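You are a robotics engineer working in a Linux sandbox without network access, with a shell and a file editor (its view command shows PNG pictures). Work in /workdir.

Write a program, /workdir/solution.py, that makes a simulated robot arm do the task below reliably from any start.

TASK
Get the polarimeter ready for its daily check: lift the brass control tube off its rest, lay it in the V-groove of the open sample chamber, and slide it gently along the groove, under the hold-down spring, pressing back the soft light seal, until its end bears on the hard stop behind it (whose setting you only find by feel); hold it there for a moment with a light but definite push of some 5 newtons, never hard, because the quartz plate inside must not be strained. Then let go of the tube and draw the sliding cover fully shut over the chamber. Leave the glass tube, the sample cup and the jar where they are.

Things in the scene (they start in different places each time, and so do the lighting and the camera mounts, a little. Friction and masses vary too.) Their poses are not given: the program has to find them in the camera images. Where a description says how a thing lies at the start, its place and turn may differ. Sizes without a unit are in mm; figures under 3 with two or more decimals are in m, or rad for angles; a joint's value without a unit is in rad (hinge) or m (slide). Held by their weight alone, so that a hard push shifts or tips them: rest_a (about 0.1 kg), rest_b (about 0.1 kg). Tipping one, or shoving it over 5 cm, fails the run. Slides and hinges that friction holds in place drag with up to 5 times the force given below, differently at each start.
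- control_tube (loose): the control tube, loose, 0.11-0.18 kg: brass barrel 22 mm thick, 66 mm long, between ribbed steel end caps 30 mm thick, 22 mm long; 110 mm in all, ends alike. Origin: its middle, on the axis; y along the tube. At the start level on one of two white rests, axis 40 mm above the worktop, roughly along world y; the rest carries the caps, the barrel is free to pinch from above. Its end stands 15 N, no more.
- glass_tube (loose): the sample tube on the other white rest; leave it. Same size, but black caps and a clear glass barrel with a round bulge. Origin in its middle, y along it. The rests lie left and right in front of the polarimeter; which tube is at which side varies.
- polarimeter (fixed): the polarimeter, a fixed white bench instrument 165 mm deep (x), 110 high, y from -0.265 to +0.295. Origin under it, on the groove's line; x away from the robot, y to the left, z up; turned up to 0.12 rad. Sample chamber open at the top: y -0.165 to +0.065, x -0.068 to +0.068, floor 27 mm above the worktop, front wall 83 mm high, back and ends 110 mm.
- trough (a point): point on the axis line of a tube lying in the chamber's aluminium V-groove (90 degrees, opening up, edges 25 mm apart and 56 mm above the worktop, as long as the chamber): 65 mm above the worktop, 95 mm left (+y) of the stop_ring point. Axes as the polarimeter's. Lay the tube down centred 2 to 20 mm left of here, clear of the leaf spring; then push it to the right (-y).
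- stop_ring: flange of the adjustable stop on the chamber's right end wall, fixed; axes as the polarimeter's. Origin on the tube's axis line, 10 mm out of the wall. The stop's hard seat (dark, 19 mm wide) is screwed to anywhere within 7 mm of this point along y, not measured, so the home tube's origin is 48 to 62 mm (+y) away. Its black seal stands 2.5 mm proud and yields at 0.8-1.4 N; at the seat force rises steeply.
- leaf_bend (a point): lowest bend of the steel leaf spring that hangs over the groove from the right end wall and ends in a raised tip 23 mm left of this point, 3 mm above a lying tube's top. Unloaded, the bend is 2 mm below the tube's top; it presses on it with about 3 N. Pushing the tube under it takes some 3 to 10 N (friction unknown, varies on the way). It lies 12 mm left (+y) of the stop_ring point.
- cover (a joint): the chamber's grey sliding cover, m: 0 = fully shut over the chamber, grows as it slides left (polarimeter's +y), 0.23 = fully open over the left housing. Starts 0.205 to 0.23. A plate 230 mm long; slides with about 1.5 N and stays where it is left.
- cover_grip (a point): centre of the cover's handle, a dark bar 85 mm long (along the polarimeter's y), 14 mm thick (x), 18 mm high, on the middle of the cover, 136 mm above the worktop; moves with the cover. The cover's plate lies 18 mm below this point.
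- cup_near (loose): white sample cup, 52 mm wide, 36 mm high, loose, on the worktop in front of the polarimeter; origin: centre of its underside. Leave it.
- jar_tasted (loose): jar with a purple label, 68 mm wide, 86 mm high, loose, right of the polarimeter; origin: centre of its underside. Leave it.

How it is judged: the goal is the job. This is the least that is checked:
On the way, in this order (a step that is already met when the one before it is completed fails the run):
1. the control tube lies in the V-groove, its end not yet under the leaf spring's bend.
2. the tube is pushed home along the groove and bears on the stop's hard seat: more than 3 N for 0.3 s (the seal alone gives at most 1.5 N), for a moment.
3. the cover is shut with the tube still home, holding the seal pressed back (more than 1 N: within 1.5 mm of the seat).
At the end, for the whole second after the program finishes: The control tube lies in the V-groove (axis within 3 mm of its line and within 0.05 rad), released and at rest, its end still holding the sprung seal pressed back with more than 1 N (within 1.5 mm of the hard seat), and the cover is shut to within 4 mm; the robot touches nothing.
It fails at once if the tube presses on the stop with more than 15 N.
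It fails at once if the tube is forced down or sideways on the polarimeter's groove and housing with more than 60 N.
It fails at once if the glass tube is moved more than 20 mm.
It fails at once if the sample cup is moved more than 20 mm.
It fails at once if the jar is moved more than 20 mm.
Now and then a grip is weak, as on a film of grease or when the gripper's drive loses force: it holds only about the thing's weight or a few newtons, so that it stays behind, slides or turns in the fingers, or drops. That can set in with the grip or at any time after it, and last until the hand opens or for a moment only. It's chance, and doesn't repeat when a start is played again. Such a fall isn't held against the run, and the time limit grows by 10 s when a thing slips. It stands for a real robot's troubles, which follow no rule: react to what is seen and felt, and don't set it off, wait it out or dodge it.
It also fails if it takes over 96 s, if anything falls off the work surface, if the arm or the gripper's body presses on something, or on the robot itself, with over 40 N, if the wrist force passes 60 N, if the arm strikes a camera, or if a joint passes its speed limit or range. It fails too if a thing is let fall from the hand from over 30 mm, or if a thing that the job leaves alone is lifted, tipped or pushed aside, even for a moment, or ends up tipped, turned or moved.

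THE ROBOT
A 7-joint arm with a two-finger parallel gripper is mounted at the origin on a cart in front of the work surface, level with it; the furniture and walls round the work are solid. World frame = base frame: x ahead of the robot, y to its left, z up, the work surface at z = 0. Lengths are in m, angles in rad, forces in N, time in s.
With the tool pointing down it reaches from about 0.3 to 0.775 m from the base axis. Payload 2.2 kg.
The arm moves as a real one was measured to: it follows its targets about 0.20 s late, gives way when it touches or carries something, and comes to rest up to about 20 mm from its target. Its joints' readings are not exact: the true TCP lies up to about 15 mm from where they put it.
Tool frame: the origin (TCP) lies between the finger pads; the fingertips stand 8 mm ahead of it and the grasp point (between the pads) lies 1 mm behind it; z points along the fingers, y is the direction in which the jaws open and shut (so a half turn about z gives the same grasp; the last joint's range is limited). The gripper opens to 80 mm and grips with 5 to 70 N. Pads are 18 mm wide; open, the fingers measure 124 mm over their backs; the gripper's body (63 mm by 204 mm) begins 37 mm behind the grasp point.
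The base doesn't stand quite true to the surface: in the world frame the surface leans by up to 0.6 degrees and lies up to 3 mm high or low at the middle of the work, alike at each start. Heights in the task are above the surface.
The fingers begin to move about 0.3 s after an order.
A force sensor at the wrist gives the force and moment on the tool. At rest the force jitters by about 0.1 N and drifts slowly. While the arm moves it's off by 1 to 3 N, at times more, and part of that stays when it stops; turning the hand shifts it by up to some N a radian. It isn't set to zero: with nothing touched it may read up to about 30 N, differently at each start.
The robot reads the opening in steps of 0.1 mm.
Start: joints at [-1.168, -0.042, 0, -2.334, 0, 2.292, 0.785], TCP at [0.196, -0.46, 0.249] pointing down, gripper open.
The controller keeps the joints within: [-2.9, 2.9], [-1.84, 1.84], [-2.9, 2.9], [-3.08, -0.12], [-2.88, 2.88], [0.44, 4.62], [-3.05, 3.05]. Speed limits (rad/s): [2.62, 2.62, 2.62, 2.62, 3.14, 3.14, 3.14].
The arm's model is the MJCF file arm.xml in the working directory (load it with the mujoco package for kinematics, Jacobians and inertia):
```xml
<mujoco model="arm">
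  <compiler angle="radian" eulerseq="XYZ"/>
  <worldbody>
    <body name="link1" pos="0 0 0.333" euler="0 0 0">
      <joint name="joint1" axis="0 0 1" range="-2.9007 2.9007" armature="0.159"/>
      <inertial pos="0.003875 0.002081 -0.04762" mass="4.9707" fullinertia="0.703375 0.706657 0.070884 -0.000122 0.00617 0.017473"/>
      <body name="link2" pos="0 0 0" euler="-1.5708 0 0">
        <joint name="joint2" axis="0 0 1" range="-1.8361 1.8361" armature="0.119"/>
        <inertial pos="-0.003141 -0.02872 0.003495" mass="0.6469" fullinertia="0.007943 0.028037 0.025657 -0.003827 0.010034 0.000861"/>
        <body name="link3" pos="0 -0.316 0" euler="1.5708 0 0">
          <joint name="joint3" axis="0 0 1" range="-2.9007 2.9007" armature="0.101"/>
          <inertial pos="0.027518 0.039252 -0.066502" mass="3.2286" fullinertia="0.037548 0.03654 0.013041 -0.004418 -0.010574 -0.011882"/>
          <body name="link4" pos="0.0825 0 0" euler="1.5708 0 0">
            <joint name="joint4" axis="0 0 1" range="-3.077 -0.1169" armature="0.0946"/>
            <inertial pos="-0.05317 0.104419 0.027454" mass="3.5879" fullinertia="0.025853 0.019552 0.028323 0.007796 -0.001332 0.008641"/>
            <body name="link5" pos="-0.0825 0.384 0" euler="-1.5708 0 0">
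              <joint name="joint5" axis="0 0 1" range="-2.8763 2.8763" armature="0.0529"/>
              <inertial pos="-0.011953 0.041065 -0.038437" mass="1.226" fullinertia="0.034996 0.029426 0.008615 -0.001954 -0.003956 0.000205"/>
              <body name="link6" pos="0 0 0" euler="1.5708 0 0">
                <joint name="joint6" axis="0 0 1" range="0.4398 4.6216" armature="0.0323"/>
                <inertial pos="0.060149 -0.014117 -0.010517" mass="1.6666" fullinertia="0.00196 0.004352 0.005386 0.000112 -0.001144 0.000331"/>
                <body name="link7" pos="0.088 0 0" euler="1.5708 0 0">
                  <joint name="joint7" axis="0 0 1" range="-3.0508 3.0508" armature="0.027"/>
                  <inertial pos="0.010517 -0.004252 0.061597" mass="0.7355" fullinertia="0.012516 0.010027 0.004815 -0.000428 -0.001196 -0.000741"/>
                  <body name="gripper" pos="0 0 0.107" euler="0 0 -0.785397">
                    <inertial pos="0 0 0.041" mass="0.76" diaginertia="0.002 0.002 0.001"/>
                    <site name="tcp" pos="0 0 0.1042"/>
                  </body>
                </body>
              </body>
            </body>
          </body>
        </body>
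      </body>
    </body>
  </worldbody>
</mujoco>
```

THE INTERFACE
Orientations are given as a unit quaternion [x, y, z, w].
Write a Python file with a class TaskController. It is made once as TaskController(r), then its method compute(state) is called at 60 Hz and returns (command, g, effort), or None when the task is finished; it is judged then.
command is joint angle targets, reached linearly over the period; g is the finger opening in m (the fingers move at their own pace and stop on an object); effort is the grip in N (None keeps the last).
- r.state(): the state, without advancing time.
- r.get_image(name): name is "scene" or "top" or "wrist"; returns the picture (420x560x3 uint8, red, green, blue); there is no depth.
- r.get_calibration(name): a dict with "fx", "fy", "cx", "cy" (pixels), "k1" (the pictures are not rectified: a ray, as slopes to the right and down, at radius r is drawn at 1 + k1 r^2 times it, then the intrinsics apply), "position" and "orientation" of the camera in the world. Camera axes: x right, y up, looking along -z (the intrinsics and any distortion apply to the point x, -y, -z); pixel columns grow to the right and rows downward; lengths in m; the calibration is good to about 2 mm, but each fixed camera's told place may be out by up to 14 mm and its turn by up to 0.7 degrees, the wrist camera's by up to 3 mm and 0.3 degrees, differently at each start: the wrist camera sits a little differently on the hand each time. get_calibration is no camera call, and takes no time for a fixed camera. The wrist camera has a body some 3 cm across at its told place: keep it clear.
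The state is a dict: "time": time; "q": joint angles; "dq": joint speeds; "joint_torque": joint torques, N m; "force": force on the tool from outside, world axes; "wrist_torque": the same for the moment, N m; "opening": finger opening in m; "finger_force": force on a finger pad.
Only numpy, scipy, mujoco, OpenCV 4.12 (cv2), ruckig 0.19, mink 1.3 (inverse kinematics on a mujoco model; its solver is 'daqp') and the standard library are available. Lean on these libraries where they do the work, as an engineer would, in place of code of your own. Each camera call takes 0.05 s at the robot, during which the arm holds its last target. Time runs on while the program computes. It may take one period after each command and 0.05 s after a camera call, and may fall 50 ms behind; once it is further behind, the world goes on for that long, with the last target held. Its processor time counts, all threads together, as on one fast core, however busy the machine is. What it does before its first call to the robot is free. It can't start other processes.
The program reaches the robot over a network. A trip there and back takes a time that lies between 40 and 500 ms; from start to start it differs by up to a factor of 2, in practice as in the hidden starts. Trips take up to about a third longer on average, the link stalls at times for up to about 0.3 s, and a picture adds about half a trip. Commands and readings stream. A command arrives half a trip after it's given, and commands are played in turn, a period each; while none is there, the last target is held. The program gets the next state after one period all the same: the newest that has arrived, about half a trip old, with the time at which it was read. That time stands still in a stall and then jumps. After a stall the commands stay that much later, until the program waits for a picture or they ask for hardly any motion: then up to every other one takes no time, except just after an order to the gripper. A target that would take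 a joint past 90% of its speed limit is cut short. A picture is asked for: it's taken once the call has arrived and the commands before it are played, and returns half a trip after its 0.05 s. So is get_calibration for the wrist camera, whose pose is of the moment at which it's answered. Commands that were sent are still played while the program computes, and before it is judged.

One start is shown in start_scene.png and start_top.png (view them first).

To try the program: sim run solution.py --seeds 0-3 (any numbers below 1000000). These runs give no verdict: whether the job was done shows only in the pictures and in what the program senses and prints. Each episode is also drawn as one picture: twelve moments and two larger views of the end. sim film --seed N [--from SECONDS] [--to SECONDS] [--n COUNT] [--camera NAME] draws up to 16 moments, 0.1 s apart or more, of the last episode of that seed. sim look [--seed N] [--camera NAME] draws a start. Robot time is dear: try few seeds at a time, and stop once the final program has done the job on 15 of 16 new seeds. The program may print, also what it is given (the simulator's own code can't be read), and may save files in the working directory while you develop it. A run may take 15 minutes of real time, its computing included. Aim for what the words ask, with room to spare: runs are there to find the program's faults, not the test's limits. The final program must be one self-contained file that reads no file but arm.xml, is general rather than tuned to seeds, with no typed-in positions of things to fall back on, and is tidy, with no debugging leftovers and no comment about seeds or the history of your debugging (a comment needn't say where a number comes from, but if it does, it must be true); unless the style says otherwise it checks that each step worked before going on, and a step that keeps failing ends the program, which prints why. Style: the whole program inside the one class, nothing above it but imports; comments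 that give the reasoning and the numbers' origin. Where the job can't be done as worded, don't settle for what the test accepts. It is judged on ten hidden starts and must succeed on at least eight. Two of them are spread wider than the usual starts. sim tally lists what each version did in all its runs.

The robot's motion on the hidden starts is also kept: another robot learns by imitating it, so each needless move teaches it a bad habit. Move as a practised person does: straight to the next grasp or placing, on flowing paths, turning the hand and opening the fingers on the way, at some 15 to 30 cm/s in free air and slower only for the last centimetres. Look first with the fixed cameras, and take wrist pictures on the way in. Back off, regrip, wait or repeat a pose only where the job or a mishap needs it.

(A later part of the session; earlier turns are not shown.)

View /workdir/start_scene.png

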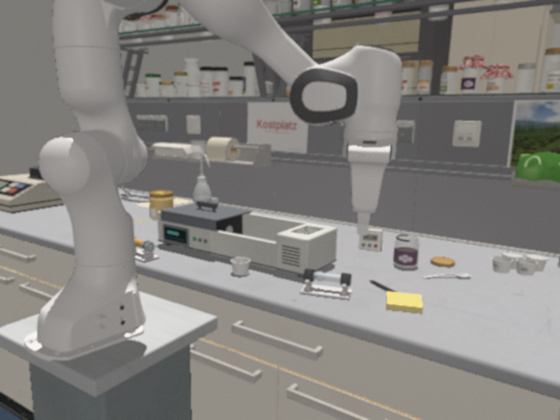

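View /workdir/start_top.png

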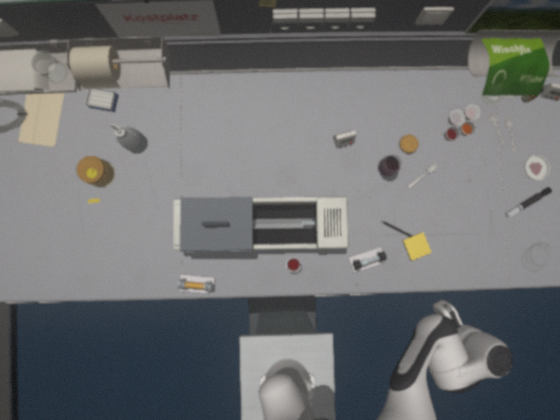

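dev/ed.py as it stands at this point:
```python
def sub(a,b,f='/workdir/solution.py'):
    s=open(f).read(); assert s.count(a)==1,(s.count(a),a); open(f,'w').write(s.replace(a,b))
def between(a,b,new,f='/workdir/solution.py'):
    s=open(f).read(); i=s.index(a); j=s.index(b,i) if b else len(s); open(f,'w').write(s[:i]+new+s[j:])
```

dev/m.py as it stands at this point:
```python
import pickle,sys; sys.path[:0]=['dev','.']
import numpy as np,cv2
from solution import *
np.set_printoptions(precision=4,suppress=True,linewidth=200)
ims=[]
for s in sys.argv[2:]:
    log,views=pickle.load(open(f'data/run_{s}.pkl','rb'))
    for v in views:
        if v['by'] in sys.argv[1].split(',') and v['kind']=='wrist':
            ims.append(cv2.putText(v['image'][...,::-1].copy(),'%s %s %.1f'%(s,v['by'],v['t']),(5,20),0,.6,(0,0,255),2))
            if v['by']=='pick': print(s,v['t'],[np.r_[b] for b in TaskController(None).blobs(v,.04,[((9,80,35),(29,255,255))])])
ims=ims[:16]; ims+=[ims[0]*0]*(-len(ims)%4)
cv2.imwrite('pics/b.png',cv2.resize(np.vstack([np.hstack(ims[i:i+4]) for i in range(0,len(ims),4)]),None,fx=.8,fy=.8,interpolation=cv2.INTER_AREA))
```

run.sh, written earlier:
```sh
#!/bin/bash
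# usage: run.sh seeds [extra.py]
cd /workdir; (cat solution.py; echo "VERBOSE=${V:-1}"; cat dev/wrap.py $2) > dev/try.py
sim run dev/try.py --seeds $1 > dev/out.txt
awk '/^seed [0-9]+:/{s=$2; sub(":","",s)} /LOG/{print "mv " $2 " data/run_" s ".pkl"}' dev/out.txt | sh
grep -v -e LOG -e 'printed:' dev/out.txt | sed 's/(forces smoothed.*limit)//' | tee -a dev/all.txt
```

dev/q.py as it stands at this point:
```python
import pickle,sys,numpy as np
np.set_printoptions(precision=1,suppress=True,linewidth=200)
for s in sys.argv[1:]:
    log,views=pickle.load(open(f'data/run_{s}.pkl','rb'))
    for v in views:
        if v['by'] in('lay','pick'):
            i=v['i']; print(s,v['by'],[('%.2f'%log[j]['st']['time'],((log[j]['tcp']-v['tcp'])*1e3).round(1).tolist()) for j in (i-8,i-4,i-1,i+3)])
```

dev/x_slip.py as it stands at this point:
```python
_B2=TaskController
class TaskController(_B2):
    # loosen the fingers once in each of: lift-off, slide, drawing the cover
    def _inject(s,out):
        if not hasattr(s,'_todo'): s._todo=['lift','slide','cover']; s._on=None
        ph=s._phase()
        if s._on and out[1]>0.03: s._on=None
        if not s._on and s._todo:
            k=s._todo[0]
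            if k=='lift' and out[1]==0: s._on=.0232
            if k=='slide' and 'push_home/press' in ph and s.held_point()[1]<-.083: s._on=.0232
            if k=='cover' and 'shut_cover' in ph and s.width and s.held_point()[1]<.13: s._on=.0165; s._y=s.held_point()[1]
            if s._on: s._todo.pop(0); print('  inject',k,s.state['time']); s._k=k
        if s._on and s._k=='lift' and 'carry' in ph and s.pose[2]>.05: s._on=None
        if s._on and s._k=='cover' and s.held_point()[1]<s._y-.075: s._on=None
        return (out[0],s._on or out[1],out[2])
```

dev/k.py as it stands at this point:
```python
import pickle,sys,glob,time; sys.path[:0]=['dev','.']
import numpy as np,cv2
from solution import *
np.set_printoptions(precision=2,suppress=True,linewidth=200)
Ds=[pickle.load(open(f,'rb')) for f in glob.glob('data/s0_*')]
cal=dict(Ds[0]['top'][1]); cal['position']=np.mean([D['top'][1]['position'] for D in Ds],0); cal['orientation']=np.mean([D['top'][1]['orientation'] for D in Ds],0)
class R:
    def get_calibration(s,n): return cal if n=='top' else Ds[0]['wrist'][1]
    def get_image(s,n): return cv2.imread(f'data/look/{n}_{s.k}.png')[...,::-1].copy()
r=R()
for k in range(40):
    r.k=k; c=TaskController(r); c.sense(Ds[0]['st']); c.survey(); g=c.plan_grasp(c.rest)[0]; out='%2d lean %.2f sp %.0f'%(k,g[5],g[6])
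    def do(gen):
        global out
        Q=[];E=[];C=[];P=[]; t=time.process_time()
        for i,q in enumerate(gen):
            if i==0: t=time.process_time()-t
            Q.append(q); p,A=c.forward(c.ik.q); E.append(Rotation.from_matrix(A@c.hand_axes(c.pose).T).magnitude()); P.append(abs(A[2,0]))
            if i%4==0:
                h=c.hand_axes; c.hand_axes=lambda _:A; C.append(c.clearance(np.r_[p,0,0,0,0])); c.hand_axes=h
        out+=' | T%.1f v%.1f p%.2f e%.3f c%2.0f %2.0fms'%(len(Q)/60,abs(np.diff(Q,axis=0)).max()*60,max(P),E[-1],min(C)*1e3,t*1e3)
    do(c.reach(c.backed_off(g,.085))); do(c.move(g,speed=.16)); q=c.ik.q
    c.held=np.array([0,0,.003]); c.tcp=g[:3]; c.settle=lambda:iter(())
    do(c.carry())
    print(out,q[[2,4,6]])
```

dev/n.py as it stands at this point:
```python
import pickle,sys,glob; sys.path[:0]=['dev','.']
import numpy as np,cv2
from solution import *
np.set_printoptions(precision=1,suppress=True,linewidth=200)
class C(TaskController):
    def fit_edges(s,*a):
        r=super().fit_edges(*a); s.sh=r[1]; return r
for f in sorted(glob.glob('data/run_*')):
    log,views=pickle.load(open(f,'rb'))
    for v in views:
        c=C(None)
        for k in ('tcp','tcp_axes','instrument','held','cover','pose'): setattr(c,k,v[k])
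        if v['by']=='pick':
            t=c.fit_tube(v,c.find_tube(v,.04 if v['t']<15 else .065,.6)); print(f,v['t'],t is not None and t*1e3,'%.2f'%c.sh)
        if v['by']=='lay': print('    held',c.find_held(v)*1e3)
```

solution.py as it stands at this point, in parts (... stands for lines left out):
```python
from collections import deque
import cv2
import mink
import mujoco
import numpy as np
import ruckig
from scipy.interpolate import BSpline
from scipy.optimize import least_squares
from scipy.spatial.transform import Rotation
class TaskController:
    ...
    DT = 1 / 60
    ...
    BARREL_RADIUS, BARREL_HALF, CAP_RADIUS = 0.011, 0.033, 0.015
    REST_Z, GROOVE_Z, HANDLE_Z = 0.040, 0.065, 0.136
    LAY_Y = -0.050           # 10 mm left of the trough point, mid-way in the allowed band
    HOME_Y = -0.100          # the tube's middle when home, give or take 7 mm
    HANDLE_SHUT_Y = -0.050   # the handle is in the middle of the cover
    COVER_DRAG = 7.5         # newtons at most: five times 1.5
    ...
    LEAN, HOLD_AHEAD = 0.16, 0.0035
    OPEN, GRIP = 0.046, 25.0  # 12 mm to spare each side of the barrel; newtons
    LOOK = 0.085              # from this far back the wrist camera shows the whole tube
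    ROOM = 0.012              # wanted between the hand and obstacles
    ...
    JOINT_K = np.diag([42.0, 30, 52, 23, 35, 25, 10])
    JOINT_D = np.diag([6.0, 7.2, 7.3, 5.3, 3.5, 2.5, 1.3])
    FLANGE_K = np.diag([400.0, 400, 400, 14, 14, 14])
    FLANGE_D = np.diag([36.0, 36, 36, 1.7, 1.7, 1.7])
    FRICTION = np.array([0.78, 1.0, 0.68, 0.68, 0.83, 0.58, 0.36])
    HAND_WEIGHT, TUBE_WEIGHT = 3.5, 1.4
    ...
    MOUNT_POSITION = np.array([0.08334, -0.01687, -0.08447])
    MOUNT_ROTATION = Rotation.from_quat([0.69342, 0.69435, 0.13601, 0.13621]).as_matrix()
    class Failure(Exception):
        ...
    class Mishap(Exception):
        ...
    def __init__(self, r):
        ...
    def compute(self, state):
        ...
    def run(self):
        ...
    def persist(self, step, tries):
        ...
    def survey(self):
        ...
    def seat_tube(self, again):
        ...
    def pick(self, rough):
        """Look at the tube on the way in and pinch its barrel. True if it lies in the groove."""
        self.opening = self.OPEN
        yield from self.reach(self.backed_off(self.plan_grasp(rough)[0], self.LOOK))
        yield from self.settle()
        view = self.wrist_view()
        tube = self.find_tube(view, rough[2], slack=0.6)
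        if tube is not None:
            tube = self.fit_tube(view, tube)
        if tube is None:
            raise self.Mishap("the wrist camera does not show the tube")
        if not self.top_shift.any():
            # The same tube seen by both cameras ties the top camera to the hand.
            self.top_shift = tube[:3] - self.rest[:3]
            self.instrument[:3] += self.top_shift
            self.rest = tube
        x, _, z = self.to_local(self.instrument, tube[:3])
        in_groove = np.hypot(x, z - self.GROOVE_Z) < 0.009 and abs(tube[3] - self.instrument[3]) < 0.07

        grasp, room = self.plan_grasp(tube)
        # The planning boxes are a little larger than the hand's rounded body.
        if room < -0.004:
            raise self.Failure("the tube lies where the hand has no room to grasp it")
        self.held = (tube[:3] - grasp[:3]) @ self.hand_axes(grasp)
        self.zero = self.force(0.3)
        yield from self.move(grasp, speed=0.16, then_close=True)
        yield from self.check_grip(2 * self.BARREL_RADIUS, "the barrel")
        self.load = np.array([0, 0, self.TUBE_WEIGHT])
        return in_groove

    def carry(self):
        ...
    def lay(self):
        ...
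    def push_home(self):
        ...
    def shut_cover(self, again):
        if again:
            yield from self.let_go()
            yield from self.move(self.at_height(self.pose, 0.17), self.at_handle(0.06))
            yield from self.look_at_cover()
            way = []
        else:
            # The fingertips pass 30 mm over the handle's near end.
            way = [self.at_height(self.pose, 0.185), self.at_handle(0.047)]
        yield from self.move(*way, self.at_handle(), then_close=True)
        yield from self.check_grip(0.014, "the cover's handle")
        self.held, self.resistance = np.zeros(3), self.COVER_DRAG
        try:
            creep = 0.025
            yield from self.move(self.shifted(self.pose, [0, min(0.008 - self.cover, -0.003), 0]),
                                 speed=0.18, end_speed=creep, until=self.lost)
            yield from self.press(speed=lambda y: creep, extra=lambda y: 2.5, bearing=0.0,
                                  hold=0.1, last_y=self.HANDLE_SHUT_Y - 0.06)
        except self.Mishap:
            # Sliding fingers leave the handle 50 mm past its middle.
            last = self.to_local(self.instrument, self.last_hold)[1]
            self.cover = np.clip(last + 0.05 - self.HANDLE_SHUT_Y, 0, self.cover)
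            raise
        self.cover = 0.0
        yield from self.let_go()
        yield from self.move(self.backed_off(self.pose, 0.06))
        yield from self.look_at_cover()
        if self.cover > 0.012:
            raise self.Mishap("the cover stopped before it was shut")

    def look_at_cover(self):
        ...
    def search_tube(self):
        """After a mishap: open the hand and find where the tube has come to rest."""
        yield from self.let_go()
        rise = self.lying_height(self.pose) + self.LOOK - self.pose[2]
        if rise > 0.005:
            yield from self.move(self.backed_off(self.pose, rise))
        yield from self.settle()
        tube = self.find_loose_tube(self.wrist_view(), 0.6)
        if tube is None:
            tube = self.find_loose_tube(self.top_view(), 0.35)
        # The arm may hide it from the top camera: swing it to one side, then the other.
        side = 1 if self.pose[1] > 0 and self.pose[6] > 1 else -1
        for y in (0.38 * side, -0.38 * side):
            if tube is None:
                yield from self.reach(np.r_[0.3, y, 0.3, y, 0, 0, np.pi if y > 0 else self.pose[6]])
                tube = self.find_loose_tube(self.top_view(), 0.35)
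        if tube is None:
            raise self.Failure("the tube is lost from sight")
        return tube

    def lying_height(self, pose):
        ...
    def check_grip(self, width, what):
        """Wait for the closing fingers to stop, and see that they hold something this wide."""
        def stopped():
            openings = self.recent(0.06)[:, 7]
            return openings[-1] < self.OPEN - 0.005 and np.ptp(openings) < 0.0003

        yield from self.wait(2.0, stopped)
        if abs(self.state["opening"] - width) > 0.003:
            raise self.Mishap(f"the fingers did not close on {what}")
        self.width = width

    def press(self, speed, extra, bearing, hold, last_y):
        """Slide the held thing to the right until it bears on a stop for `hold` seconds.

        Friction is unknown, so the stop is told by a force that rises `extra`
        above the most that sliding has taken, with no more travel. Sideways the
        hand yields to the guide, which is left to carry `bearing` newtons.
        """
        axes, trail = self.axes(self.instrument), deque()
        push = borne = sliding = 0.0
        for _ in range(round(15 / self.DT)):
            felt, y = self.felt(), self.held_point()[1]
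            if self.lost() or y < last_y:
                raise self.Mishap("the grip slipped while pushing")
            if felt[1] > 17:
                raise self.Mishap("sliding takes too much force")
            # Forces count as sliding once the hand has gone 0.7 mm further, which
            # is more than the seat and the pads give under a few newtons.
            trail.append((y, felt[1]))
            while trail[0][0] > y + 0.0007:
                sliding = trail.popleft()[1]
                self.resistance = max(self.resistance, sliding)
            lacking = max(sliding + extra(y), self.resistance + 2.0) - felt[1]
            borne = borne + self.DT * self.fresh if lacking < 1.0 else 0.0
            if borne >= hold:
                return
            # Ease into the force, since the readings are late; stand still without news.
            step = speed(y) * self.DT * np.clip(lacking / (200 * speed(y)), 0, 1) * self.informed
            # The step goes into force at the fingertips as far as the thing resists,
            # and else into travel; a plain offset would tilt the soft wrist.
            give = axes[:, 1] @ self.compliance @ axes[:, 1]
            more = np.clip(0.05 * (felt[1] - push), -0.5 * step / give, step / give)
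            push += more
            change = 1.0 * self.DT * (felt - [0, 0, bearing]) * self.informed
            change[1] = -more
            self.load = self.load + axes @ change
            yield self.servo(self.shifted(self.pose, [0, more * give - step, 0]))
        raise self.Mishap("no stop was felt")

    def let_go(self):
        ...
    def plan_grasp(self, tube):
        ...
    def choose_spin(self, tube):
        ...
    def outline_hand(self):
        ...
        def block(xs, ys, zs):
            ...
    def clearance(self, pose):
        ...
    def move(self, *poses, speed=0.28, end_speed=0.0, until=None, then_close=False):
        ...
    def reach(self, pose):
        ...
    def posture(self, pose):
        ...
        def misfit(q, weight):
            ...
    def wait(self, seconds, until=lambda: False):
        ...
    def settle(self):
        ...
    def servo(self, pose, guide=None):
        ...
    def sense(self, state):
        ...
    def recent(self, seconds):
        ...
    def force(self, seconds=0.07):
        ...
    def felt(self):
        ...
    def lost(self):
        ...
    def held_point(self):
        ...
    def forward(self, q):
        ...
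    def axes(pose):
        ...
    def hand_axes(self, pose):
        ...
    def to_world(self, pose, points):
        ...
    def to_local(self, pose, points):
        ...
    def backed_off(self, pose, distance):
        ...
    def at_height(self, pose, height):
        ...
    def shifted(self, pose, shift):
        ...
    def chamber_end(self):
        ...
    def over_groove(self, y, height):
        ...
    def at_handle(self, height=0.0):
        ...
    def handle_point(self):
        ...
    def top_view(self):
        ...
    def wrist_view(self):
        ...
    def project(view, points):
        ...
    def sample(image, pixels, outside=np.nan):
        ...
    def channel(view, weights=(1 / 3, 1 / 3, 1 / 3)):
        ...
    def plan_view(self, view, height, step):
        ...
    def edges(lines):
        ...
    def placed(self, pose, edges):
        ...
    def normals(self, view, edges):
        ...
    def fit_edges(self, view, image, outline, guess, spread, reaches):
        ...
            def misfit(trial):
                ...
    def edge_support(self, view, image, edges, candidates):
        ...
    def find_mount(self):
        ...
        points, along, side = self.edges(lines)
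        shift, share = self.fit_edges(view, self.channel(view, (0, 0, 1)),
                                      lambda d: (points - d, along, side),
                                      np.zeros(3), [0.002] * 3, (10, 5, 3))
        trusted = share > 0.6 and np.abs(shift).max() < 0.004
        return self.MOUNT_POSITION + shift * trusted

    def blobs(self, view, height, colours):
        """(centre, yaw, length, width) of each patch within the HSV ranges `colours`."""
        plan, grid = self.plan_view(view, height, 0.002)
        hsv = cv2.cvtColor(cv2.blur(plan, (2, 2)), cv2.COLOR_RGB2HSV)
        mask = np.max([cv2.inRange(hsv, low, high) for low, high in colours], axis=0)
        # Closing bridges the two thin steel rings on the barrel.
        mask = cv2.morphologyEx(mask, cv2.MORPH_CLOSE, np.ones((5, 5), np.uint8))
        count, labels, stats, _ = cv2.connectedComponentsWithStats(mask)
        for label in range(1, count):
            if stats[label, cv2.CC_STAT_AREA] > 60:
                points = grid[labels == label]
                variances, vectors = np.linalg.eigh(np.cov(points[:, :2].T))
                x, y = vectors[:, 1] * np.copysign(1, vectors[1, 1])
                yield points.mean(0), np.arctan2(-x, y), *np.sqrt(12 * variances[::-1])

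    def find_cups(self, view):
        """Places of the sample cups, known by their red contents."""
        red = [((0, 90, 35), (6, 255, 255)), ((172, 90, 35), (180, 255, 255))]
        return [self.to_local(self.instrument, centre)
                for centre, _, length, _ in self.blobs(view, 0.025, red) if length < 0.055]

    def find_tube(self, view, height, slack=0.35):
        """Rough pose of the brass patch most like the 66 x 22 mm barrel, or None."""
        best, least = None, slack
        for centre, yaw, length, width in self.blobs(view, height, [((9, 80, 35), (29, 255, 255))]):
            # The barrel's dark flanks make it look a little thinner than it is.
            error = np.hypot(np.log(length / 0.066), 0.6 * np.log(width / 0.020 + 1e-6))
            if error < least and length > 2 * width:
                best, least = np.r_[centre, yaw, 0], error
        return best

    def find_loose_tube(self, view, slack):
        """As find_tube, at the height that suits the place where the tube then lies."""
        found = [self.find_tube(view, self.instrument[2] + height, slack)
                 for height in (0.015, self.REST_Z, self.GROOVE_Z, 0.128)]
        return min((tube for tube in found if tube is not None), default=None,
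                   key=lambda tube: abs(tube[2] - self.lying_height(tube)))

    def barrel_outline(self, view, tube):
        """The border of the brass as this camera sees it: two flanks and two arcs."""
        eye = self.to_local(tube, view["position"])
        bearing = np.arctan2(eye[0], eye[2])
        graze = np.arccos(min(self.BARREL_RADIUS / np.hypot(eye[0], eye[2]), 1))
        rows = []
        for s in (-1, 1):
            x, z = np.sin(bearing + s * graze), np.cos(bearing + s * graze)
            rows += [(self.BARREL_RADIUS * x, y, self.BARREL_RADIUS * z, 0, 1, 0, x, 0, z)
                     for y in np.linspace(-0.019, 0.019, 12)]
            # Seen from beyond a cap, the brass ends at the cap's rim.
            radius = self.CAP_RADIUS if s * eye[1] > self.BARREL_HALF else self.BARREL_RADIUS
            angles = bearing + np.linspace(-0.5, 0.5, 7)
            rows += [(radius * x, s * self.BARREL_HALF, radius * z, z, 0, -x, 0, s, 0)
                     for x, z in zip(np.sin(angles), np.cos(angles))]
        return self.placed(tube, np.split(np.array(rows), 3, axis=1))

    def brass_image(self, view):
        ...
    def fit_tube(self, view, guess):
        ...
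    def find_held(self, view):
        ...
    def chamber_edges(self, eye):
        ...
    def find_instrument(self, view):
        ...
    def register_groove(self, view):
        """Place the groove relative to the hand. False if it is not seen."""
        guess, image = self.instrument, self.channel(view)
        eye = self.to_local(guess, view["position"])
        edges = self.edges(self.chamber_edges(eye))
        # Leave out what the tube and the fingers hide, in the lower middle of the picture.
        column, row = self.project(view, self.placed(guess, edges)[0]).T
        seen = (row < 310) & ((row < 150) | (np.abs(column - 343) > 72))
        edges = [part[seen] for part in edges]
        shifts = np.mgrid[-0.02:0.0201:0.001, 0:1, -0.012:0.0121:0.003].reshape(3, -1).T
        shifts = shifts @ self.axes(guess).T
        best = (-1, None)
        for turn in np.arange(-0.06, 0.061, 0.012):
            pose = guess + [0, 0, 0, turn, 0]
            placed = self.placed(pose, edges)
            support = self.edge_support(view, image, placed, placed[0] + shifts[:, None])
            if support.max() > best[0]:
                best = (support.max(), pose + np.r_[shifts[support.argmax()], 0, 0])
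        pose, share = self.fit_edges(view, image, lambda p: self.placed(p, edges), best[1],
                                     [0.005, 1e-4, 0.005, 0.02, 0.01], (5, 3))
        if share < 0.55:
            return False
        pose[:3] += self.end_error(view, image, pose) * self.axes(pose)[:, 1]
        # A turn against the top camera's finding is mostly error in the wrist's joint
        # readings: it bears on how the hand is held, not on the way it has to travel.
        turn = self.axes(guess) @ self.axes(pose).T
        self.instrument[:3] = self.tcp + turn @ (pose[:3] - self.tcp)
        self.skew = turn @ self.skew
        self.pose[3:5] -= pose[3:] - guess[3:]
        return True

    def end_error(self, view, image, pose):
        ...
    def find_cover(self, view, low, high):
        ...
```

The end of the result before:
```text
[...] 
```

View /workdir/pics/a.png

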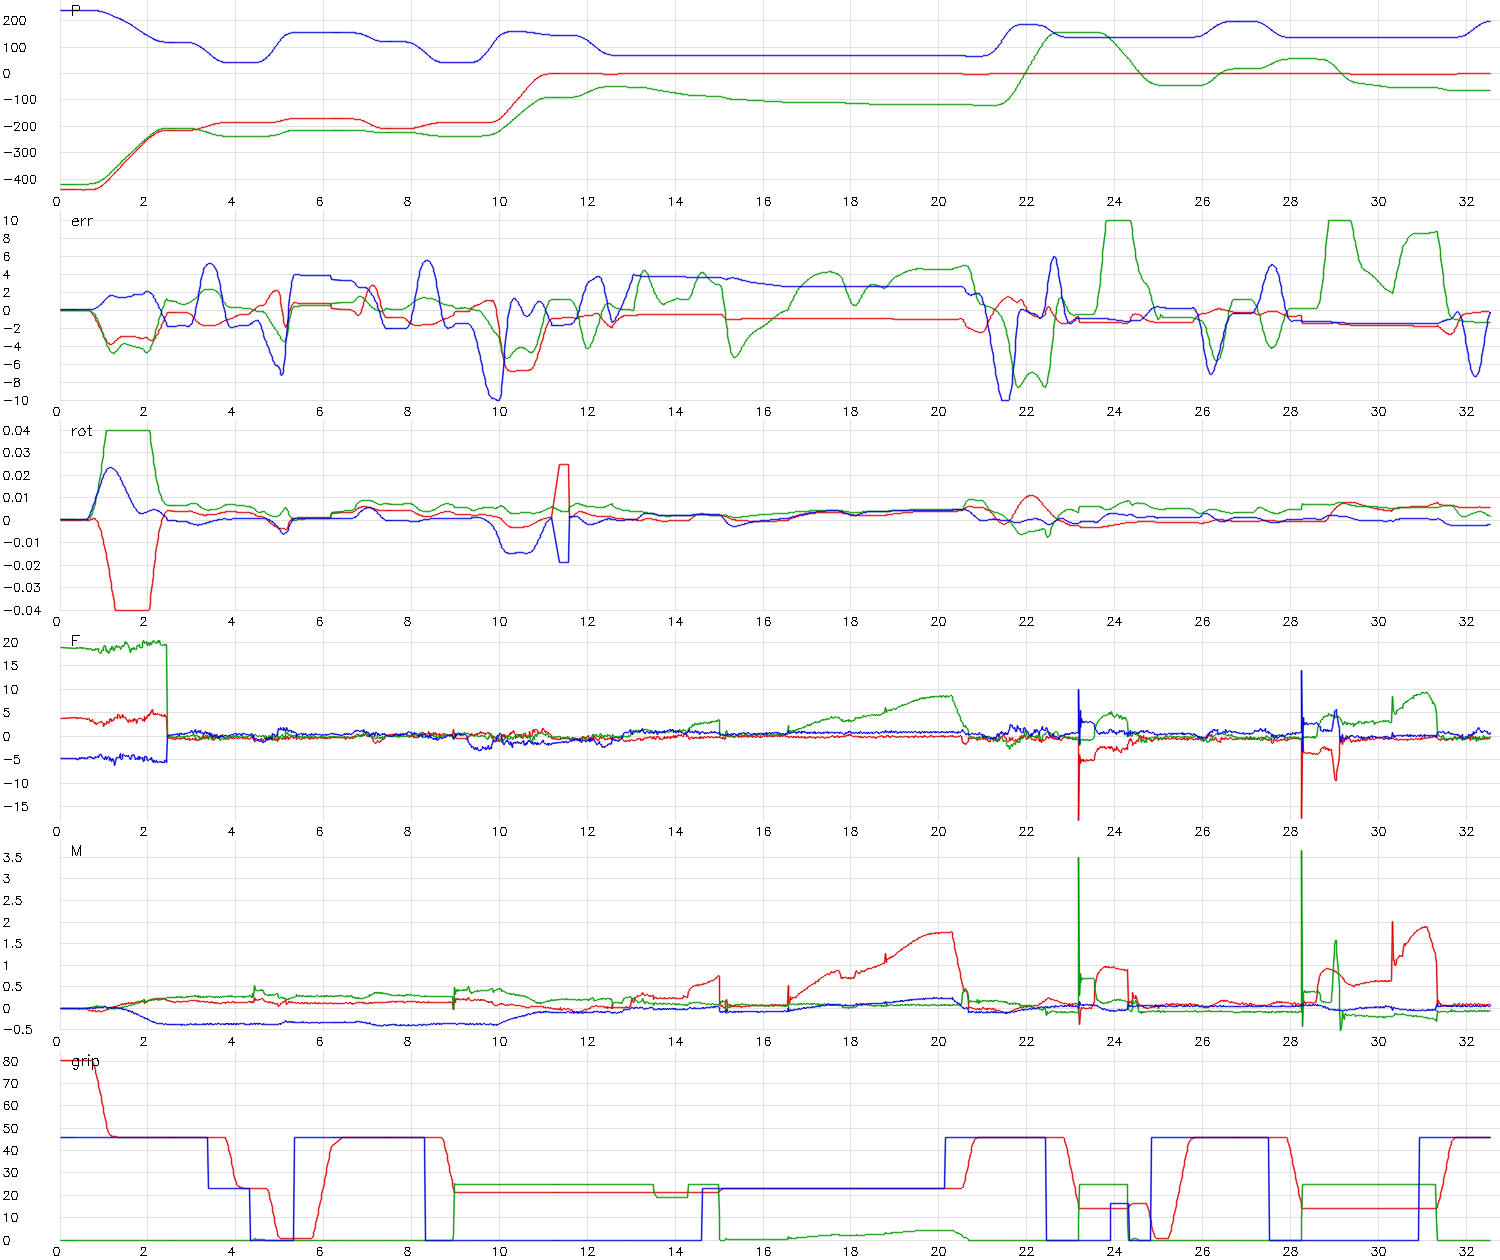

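```bash
cd /workdir; cat > dev/w.py <<'E'
import pickle,sys,glob,numpy as np
for s in sys.argv[1:]:
    log,views=pickle.load(open(f'data/run_{s}.pkl','rb'))
    w=[(round(l['st']['time'],1),round(l['st']['finger_force'],1),l['ph'].split('/')[-2]) for l in log if l['g']==0 and .012<l['st']['opening']<.0222 and l['st']['finger_force']<22 and 'check_grip' not in l['ph']]
    print(s,len(w),w[:1],w[len(w)//2:][:1],w[-1:])
E
python dev/w.py 6 7 8 9 10 11 12 15 20 32 33
cat > dev/p9.py <<'E'
from ed import *
sub('''        self.skew = turn @ self.skew
''','''        # By touch, groove and handle lie about 1.5 mm nearer the robot than they look.
        self.instrument = self.shifted(self.instrument, [-0.0015, 0, 0])
        self.skew = turn @ self.skew
''')
E
python dev/p9.py
mk(){ cat > dev/x_drop.py <<E
_B2=TaskController
class TaskController(_B2):
    _n=0
    def _inject(s,out):
        ph=s._phase(); x,y,z=s.to_local(s.instrument,s.pose[:3])
        if s._n==0 and s.width and $1: s._n=1; print('  inject',s.state['time'])
        if 0<s._n<25: s._n+=1; return out[0],.028,out[2]
        return out
    def pick(s,rough):
        print('  pick at',s.to_local(s.instrument,rough[:3]),rough[3]); return (yield from super().pick(rough))
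E
}
mk "'carry' in ph"; V=0 dev/run.sh 13 dev/x_drop.py
mk "'carry' in ph and z>.13"; V=0 dev/run.sh 16 dev/x_drop.py
mk "'carry/settle' in ph"; V=0 dev/run.sh 17 dev/x_drop.py
```

```text
6 0 [] [] []
7 0 [] [] []
8 14 [(6.5, 14.0, 'carry')] [(6.6, 2.6, 'carry')] [(6.7, 2.6, 'carry')]
9 0 [] [] []
10 0 [] [] []
11 35 [(7.2, 0.0, 'carry')] [(41.8, 0.7, 'shut_cover')] [(42.0, 0.0, 'shut_cover')]
12 81 [(4.7, 0.0, 'carry')] [(14.1, 18.8, 'push_home')] [(24.8, 0.0, 'shut_cover')]
15 0 [] [] []
20 0 [] [] []
32 0 [] [] []
33 0 [] [] []
seed 13: ran (28.27 s, 0.22 s of it while the program computed)
  peaks : {'wrist_N': 10.56, 'joint_speed': 0.34}
      cover 0.226
      pick at [-0.221  -0.0966  0.04  ] -0.14037597877766866
      inject 4.3917
    Mishap at 6.0 s: the tube slipped out of the fingers
      6.0 let go at [-128.7  -93.5  157.7] F [-0.4 -0.1  0.2] res 0.0 back 0.00
      pick at [-0.2227 -0.0968  0.04  ] -0.10989012085056597
      down [ -0.  -49.9  65.6] held [-3.  -0.   3.5] felt [0.3 0.1 0. ]
      18.6 let go at [  1.8 -96.3  63.5] F [-0.1  8.   0.8] res 4.1 back 0.31
      24.9 let go at [  0.6 -49.9 136.4] F [-0.6  9.2  0.2] res 7.5 back 0.11
      cover 0.0
    Done: the control tube is home and the cover is shut.
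seed 13 drawn, picture: /workdir/pics/film_26_13.png
1 run
seed 16: ran (11.62 s, 0.28 s of it while the program computed)
  peaks : {'wrist_N': 2.41, 'joint_speed': 0.37}
      cover 0.209
      pick at [-0.2488 -0.4073  0.04  ] 0.2371532746312875
      inject 4.4417
    Mishap at 5.9 s: the tube slipped out of the fingers
      5.9 let go at [ -96.1 -208.8  158.8] F [-0.6  0.1  0.1] res 0.0 back 0.00
      pick at [-0.0896 -0.0909  0.015 ] 0.0045190604182371455
    Mishap at 8.7 s: the wrist camera does not show the tube
      8.7 let go at [-124.6  -92.5   90.1] F [-0.7 -0.3  0.2] res 0.0 back 0.00
      pick at [-0.0891 -0.0779  0.015 ] -0.0014585162631880842
    Stopped: the tube lies where the hand has no room to grasp it
seed 16 drawn, picture: /workdir/pics/film_27_16.png
1 run
seed 17: ran (15.42 s, 0.19 s of it while the program computed)
  peaks : {'wrist_N': 2.73, 'joint_speed': 0.27}
      cover 0.227
      pick at [-0.2338  0.3607  0.04  ] 0.34688510687429763
      inject 9.2583
    Mishap at 10.6 s: the tube did not come down flat in the groove
      10.6 let go at [ -2.2 -43.4 102.5] F [0.  0.1 0.3] res 0.0 back 0.00
      pick at [-0.0517 -0.0035  0.04  ] -0.05008634185490186
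    Stopped: the tube lies where the hand has no room to grasp it
seed 17 drawn, picture: /workdir/pics/film_28_17.png
1 run
```

```bash
cd /workdir; python dev/m.py pick,search_tube,lay 16 17
```

View /workdir/pics/b.png

View /workdir/pics/film_27_16.png

```text
16 2.325 [array([ 0.39  , -0.3307,  0.04  ,  0.2569,  0.0689,  0.0223])]
16 8.7 [array([ 0.5551, -0.0291,  0.04  ,  0.0402,  0.0365,  0.0126])]
16 10.2 [array([ 0.559 , -0.027 ,  0.04  ,  0.0792,  0.036 ,  0.0136])]
17 5.025 [array([0.3524, 0.362 , 0.04  , 0.4122, 0.0732, 0.0244])]
17 13.9667 [array([ 0.5148, -0.0055,  0.04  , -0.0335,  0.0717,  0.0248])]
```

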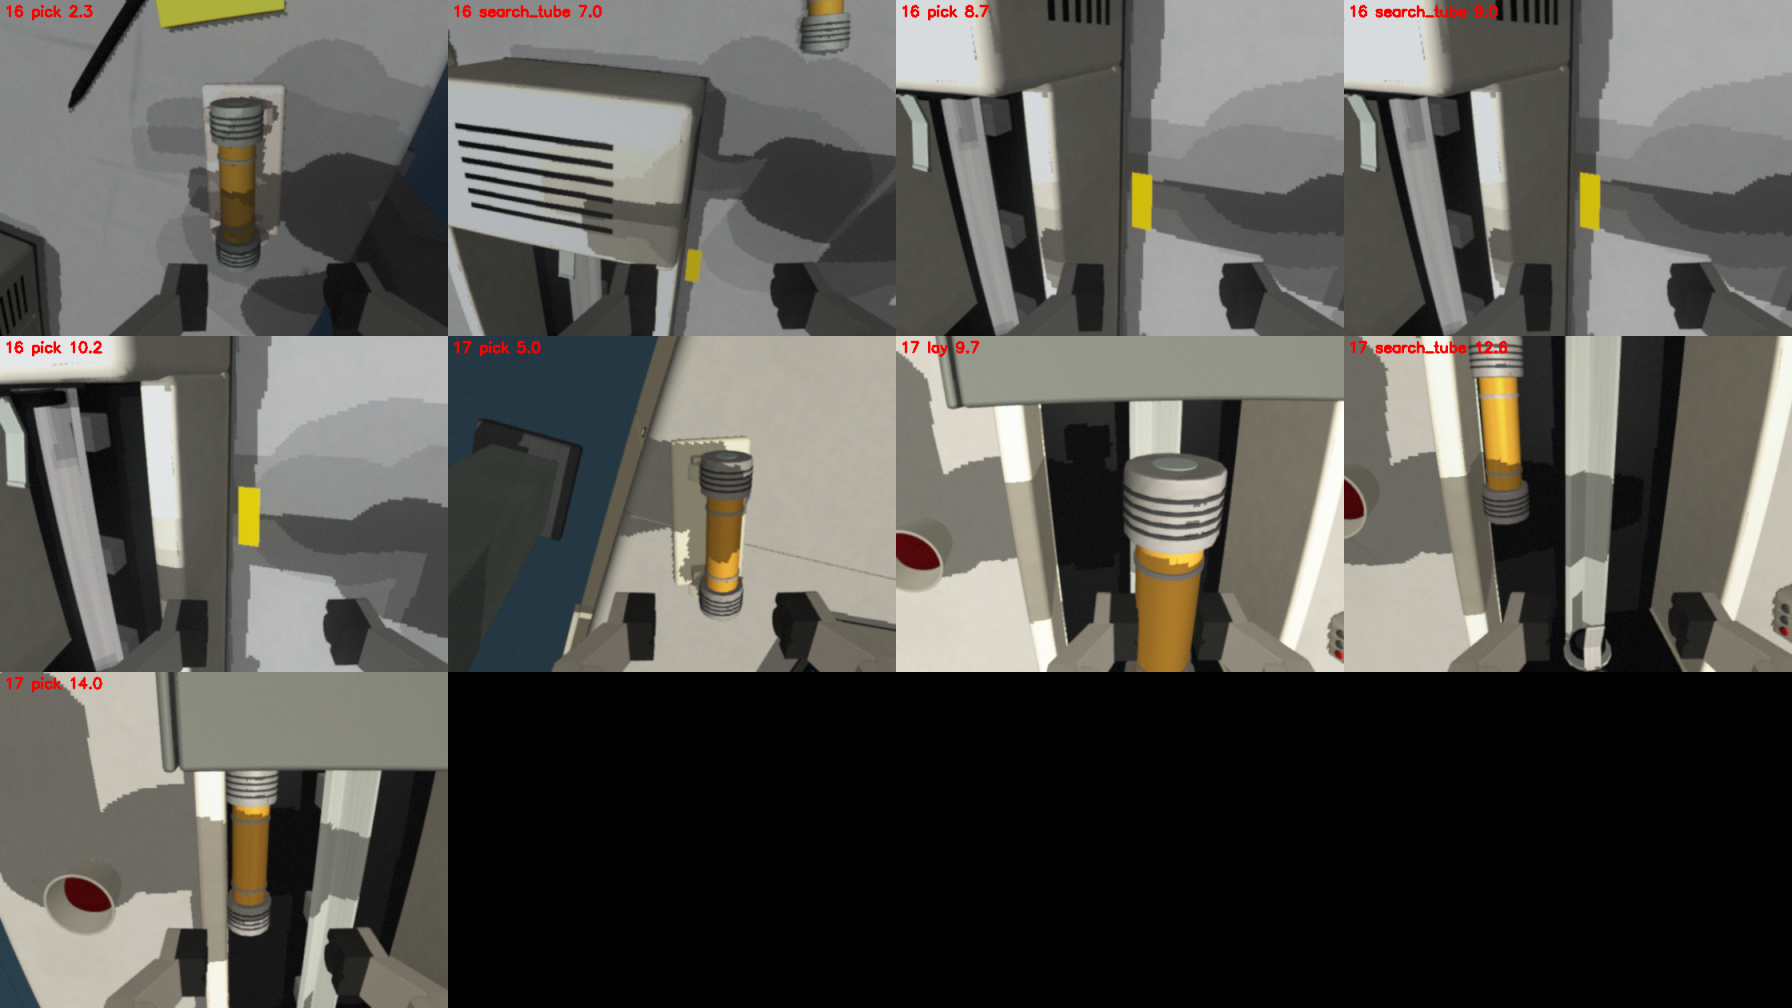

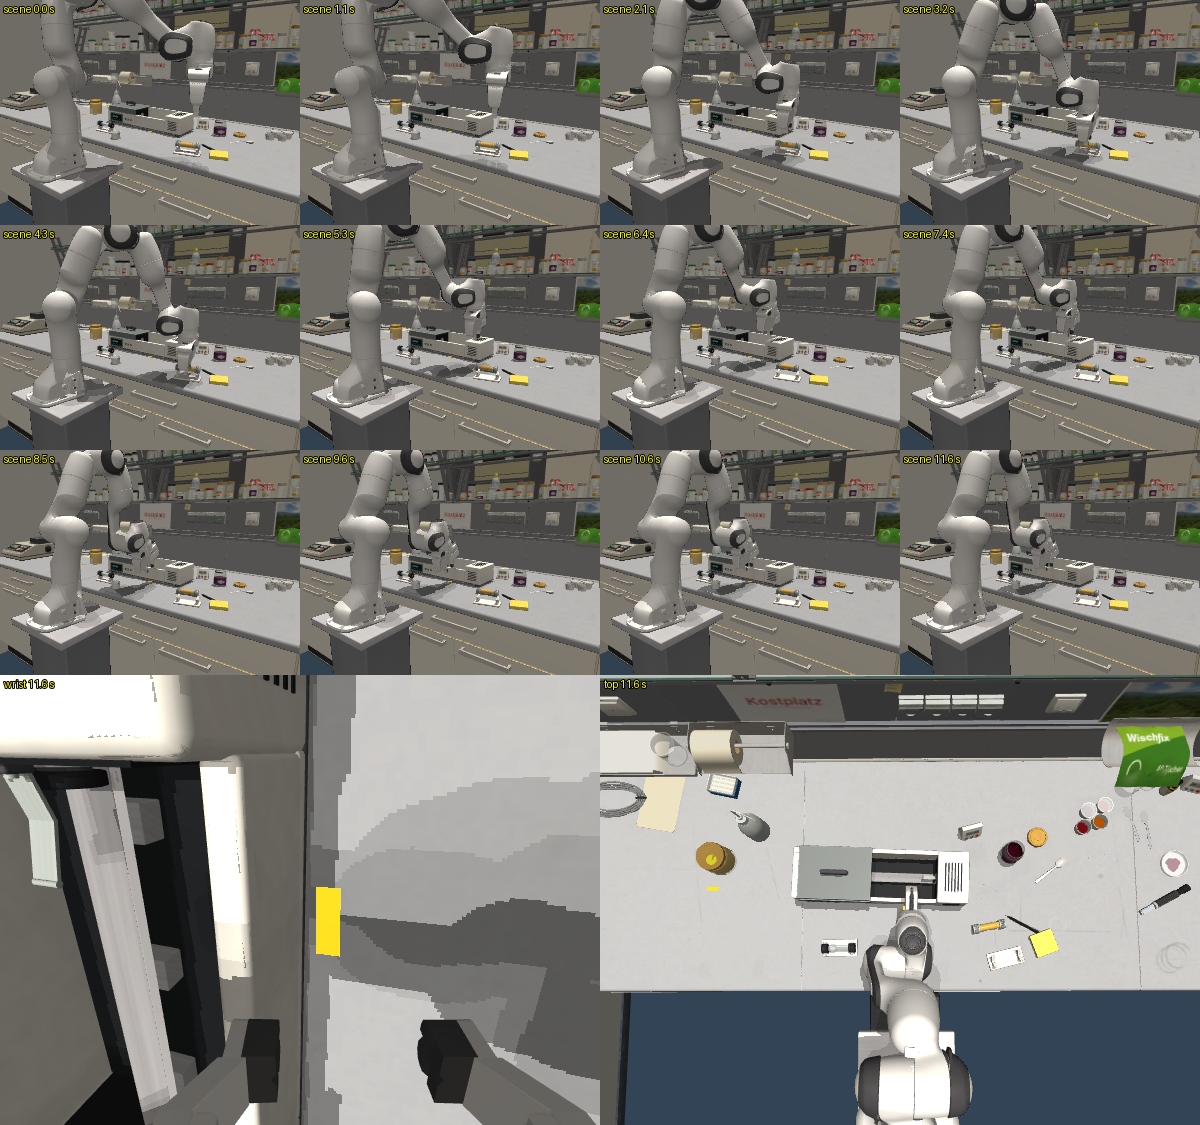

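```bash
cd /workdir; cat > dev/hue.py <<'E'
exec(open('dev/k.py').read().split('for k in range')[0])
def st(c,v,h):
    plan,grid=c.plan_view(v,h,.002); hsv=cv2.cvtColor(cv2.blur(plan,(5,5)),cv2.COLOR_RGB2HSV)
    for ce,yaw,l,w in c.blobs(v,h,[((9,80,35),(29,255,255))]):
        if l>2*w and .03<l<.1: yield [round(l*1e3),round(w*1e3)]+hsv[round((ce[0]-.25)/.002),round((ce[1]+.6)/.002)].tolist()
A=[]
for k in range(40):
    r.k=k; c=TaskController(r); A+=list(st(c,c.top_view(),.04))
def rep(A):
    A=np.array(A)
    for m in (A[:,0]>52,A[:,0]<=52): print(m.sum(),A[m].min(0),A[m].max(0),np.sort(A[m,2]))
rep(A); A=[]
for f in glob.glob('data/run_*'):
    for v in pickle.load(open(f,'rb'))[1]:
        if v['by'] in('pick','search_tube'): A+=list(st(c,v,.04))
rep(A)
E
python dev/hue.py
```

```text
60 [55 16 17 95 50] [ 95  33  30 164 203] [17 17 18 18 18 18 18 18 18 18 18 18 19 19 19 19 19 19 19 19 19 19 19 19 19 19 19 19 19 20 20 20 20 20 20 20 20 20 20 20 20 20 20 20 20 21 21 21 21 21 21 21 21 21 21 22 24 30 30 30]
20 [37  8 18 84 70] [ 51  20  30 172 195] [18 19 19 19 19 20 21 24 25 25 25 25 26 26 26 26 27 27 28 30]
31 [ 68  22  17 165  64] [ 78  31  22 202 240] [17 18 18 18 18 19 19 19 19 19 19 19 19 19 19 19 20 20 20 20 20 20 20 20 20 20 20 20 21 22 22]
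8 [ 35   7  26 167 148] [ 37  14  27 223 206] [26 27 27 27 27 27 27 27]
```

```bash
cd /workdir; cat > dev/p10.py <<'E'
from ed import *
between('    def blobs(','    def barrel_outline(','''    def blobs(self, view, height, colours):
        """(centre, yaw, length, width, hue) of each whole patch within the HSV ranges `colours`."""
        plan, grid = self.plan_view(view, height, 0.002)
        hsv = cv2.cvtColor(cv2.GaussianBlur(plan, (3, 3), 0), cv2.COLOR_RGB2HSV)
        mask = np.max([cv2.inRange(hsv, low, high) for low, high in colours], axis=0)
        # Closing bridges the two thin steel rings on the barrel.
        mask = cv2.morphologyEx(mask, cv2.MORPH_CLOSE, np.ones((5, 5), np.uint8))
        count, labels, stats, _ = cv2.connectedComponentsWithStats(mask)
        cut_off = np.r_[labels[0], labels[-1], labels[:, 0], labels[:, -1]]
        for label in range(1, count):
            if stats[label, cv2.CC_STAT_AREA] > 60 and label not in cut_off:
                patch = labels == label
                variances, vectors = np.linalg.eigh(np.cov(grid[patch][:, :2].T))
                x, y = vectors[:, 1] * np.copysign(1, vectors[1, 1])
                width, length = np.sqrt(12 * np.maximum(variances, 1e-9))
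                yield grid[patch].mean(0), np.arctan2(-x, y), length, width, np.median(hsv[patch, 0])

    def find_cups(self, view):
        """Places of the sample cups in the polarimeter's frame, known by their red contents."""
        red = [((0, 90, 35), (6, 255, 255)), ((172, 90, 35), (180, 255, 255))]
        return [self.to_local(self.instrument, centre)
                for centre, _, length, _, _ in self.blobs(view, 0.025, red) if length < 0.055]

    def find_tube(self, view, height):
        """Rough pose of the brass patch most like the 66 x 22 mm barrel, or None."""
        best, least = None, 0.45
        for centre, yaw, length, width, hue in self.blobs(view, height, [((9, 75, 35), (40, 255, 255))]):
            error = np.hypot(np.log(length / 0.066), 0.6 * np.log(width / 0.022))
            # Under the lighting seen, brass has hues of 17 to 22, yellow things 24 and up.
            if error < least and length > 1.8 * width and hue < 24:
                best, least = np.r_[centre, yaw, 0], error
        return best

    def find_loose_tube(self, view):
        """As find_tube, at the height that suits the place where the tube then lies."""
        found = [self.find_tube(view, self.instrument[2] + height)
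                 for height in (0.015, self.REST_Z, self.GROOVE_Z, 0.128)]
        return min((tube for tube in found if tube is not None), default=None,
                   key=lambda tube: abs(tube[2] - self.lying_height(tube)))

''')
sub(', slack=0.6)',')')
between('        tube = self.find_loose_tube(self.wrist_view(), 0.6)','        if tube is None:\n            raise self.Failure("the tube is lost','''        tube = self.find_loose_tube(self.top_view())
        if tube is None:
            tube = self.find_loose_tube(self.wrist_view())
        # The arm may hide it from the top camera: swing it away, then to the other side.
        bearing = np.arctan2(self.pose[1], self.pose[0])
        away = -np.copysign(0.6, bearing)
        for swing in (away, -2 * away):
            if tube is None:
                bearing += swing
                place = [0.42 * np.cos(bearing), 0.42 * np.sin(bearing), 0.25]
                yield from self.reach(np.r_[place, self.pose[3] + swing, 0, 0, self.pose[6]])
                tube = self.find_loose_tube(self.top_view())
''')
sub('''            raise self.Mishap(f"the fingers did not close on {what}")
''','''            raise self.Mishap(f"the fingers did not close on {what}")
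''')
sub('push = borne = sliding = 0.0','push, borne, sliding = 0.0, 0.0, self.resistance')
sub('''            lacking = max(sliding + extra(y), self.resistance + 2.0) - felt[1]
''','''            # The earlier peak counts too: fingers that slip slide more easily than the
            # thing does. The whole push stays under what the tube's end can stand.
            wanted = max(sliding + extra(y), self.resistance + 0.75 * extra(y))
            lacking = min(wanted, 14.5) - felt[1]
''')
sub('''            if felt[1] > 17:
                raise self.Mishap("sliding takes too much force")
''','')
sub("above the most that sliding has taken, with","above what sliding has taken, with")
sub('self.pose[3:5] -= pose[3:] - guess[3:]','self.pose[3:5] -= pose[3:] - guess[3:]\n        self.sense(self.state)')
E
python dev/p10.py; sed -i 's/ce,yaw,l,w in/ce,yaw,l,w,_ in/' dev/hue.py
cat > dev/t.py <<'E'
exec(open('dev/k.py').read().split('for k in range')[0])
for k in range(40):
    r.k=k; c=TaskController(r); print(k,[(round(l*1e3),round(w*1e3),int(h)) for ce,y,l,w,h in c.blobs(c.top_view(),.04,[((9,75,35),(40,255,255))]) if l>1.8*w],end='; ')
E
python dev/t.py
mk(){ cat > dev/x_drop.py <<E
_B2=TaskController
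class TaskController(_B2):
    _n=0
    def _inject(s,out):
        ph=s._phase(); x,y,z=s.to_local(s.instrument,s.pose[:3])
        if s._n==0 and s.width and $1: s._n=1; print('  inject',s.state['time'])
        if 0<s._n<25: s._n+=1; return out[0],.028,out[2]
        return out
    def pick(s,rough):
        print('  pick at',s.state['time'],s.to_local(s.instrument,rough[:3]),rough[3]); return (yield from super().pick(rough))
E
}
mk "'carry' in ph and z>.13"; V=0 dev/run.sh 16 dev/x_drop.py;  V=0 dev/run.sh 19 dev/x_drop.py
mk "'lay/move' in ph and z<.14"; V=0 dev/run.sh 18 dev/x_drop.py
```

```text
0 [(64, 20, 19)]; 1 [(67, 20, 17)]; 2 [(66, 19, 18)]; 3 [(64, 17, 18)]; 4 [(65, 19, 20), (39, 12, 30)]; 5 [(64, 19, 22)]; 6 [(61, 18, 19)]; 7 [(67, 20, 20), (41, 14, 25)]; 8 [(65, 20, 19)]; 9 [(64, 20, 19)]; 10 [(64, 19, 18)]; 11 [(63, 20, 19), (43, 18, 25)]; 12 [(62, 19, 19), (37, 15, 25)]; 13 [(64, 18, 20)]; 14 [(66, 20, 17), (41, 16, 24)]; 15 [(64, 18, 20)]; 16 [(64, 19, 21), (40, 16, 27)]; 17 [(68, 22, 17)]; 18 [(65, 19, 18)]; 19 [(64, 18, 18), (38, 14, 24)]; 20 [(62, 18, 18), (38, 14, 25)]; 21 [(63, 17, 18)]; 22 [(63, 19, 20), (39, 14, 28)]; 23 [(63, 22, 18), (43, 17, 24)]; 24 [(62, 19, 20)]; 25 [(62, 20, 19)]; 26 [(62, 18, 18)]; 27 [(64, 19, 19)]; 28 [(62, 18, 19), (40, 15, 26)]; 29 [(65, 19, 18)]; 30 [(62, 18, 19)]; 31 [(64, 19, 19), (43, 17, 26)]; 32 [(64, 18, 20)]; 33 [(63, 19, 19)]; 34 [(65, 18, 17)]; 35 [(64, 17, 19)]; 36 [(65, 18, 19), (41, 16, 27)]; 37 [(64, 18, 17)]; 38 [(64, 19, 19)]; 39 [(62, 19, 19)]; seed 16: ran (28.73 s, 0.19 s of it while the program computed)
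  peaks : {'wrist_N': 9.22, 'joint_speed': 0.26}
      cover 0.209
      pick at 0.0 [-0.2498 -0.4081  0.04  ] 0.23993367182013484
      inject 4.375
    Mishap at 5.9 s: the tube slipped out of the fingers
      5.9 let go at [ -96.9 -209.7  158.8] F [-0.6  0.   0.1] res 0.0 back 0.00
      pick at 6.725 [-0.1471 -0.3553  0.015 ] 0.19271385970712632
      down [  0.4 -50.4  65.1] held [-2.5  0.   3.5] felt [ 0.5 -0.2  0. ]
      19.3 let go at [  0.7 -98.3  64.1] F [0.  7.8 0.7] res 4.4 back 0.30
      25.4 let go at [  0.  -50.2 136.2] F [-0.2  8.8 -0. ] res 7.5 back 0.18
      cover -0.005
    Done: the control tube is home and the cover is shut.
seed 16 drawn, picture: /workdir/pics/film_29_16.png
1 run
seed 19: ran (16.47 s, 0.32 s of it while the program computed)
  peaks : {'wrist_N': 2.5, 'joint_speed': 0.44}
      cover 0.225
      pick at 0.0 [-0.2613  0.2371  0.04  ] -0.3032536522172399
      inject 7.1583
    Mishap at 8.7 s: the tube slipped out of the fingers
      8.7 let go at [-99.2  66.8 178.4] F [ 0.4 -0.6  0. ] res 0.0 back 0.00
      pick at 11.9167 [-0.0951  0.1827  0.015 ] -0.10432581271445557
    Stopped: the tube lies where the hand has no room to grasp it
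seed 19 drawn, picture: /workdir/pics/film_30_19.png
1 run
seed 18: ran (14.79 s, 0.18 s of it while the program computed)
  peaks : {'wrist_N': 2.21, 'joint_speed': 0.62}
      cover 0.225
      pick at 0.0 [-0.1851  0.1133  0.04  ] 0.28146989161531133
      inject 8.9333
    Mishap at 9.9 s: the tube did not come down flat in the groove
      9.9 let go at [  0.4 -51.3  71.4] F [-0.2  0.5 -0.3] res 0.0 back 0.00
      pick at 12.0417 [ 0.0491 -0.0365  0.04  ] -0.08772940869608588
    Stopped: the tube lies where the hand has no room to grasp it
seed 18 drawn, picture: /workdir/pics/film_31_18.png
1 run
```

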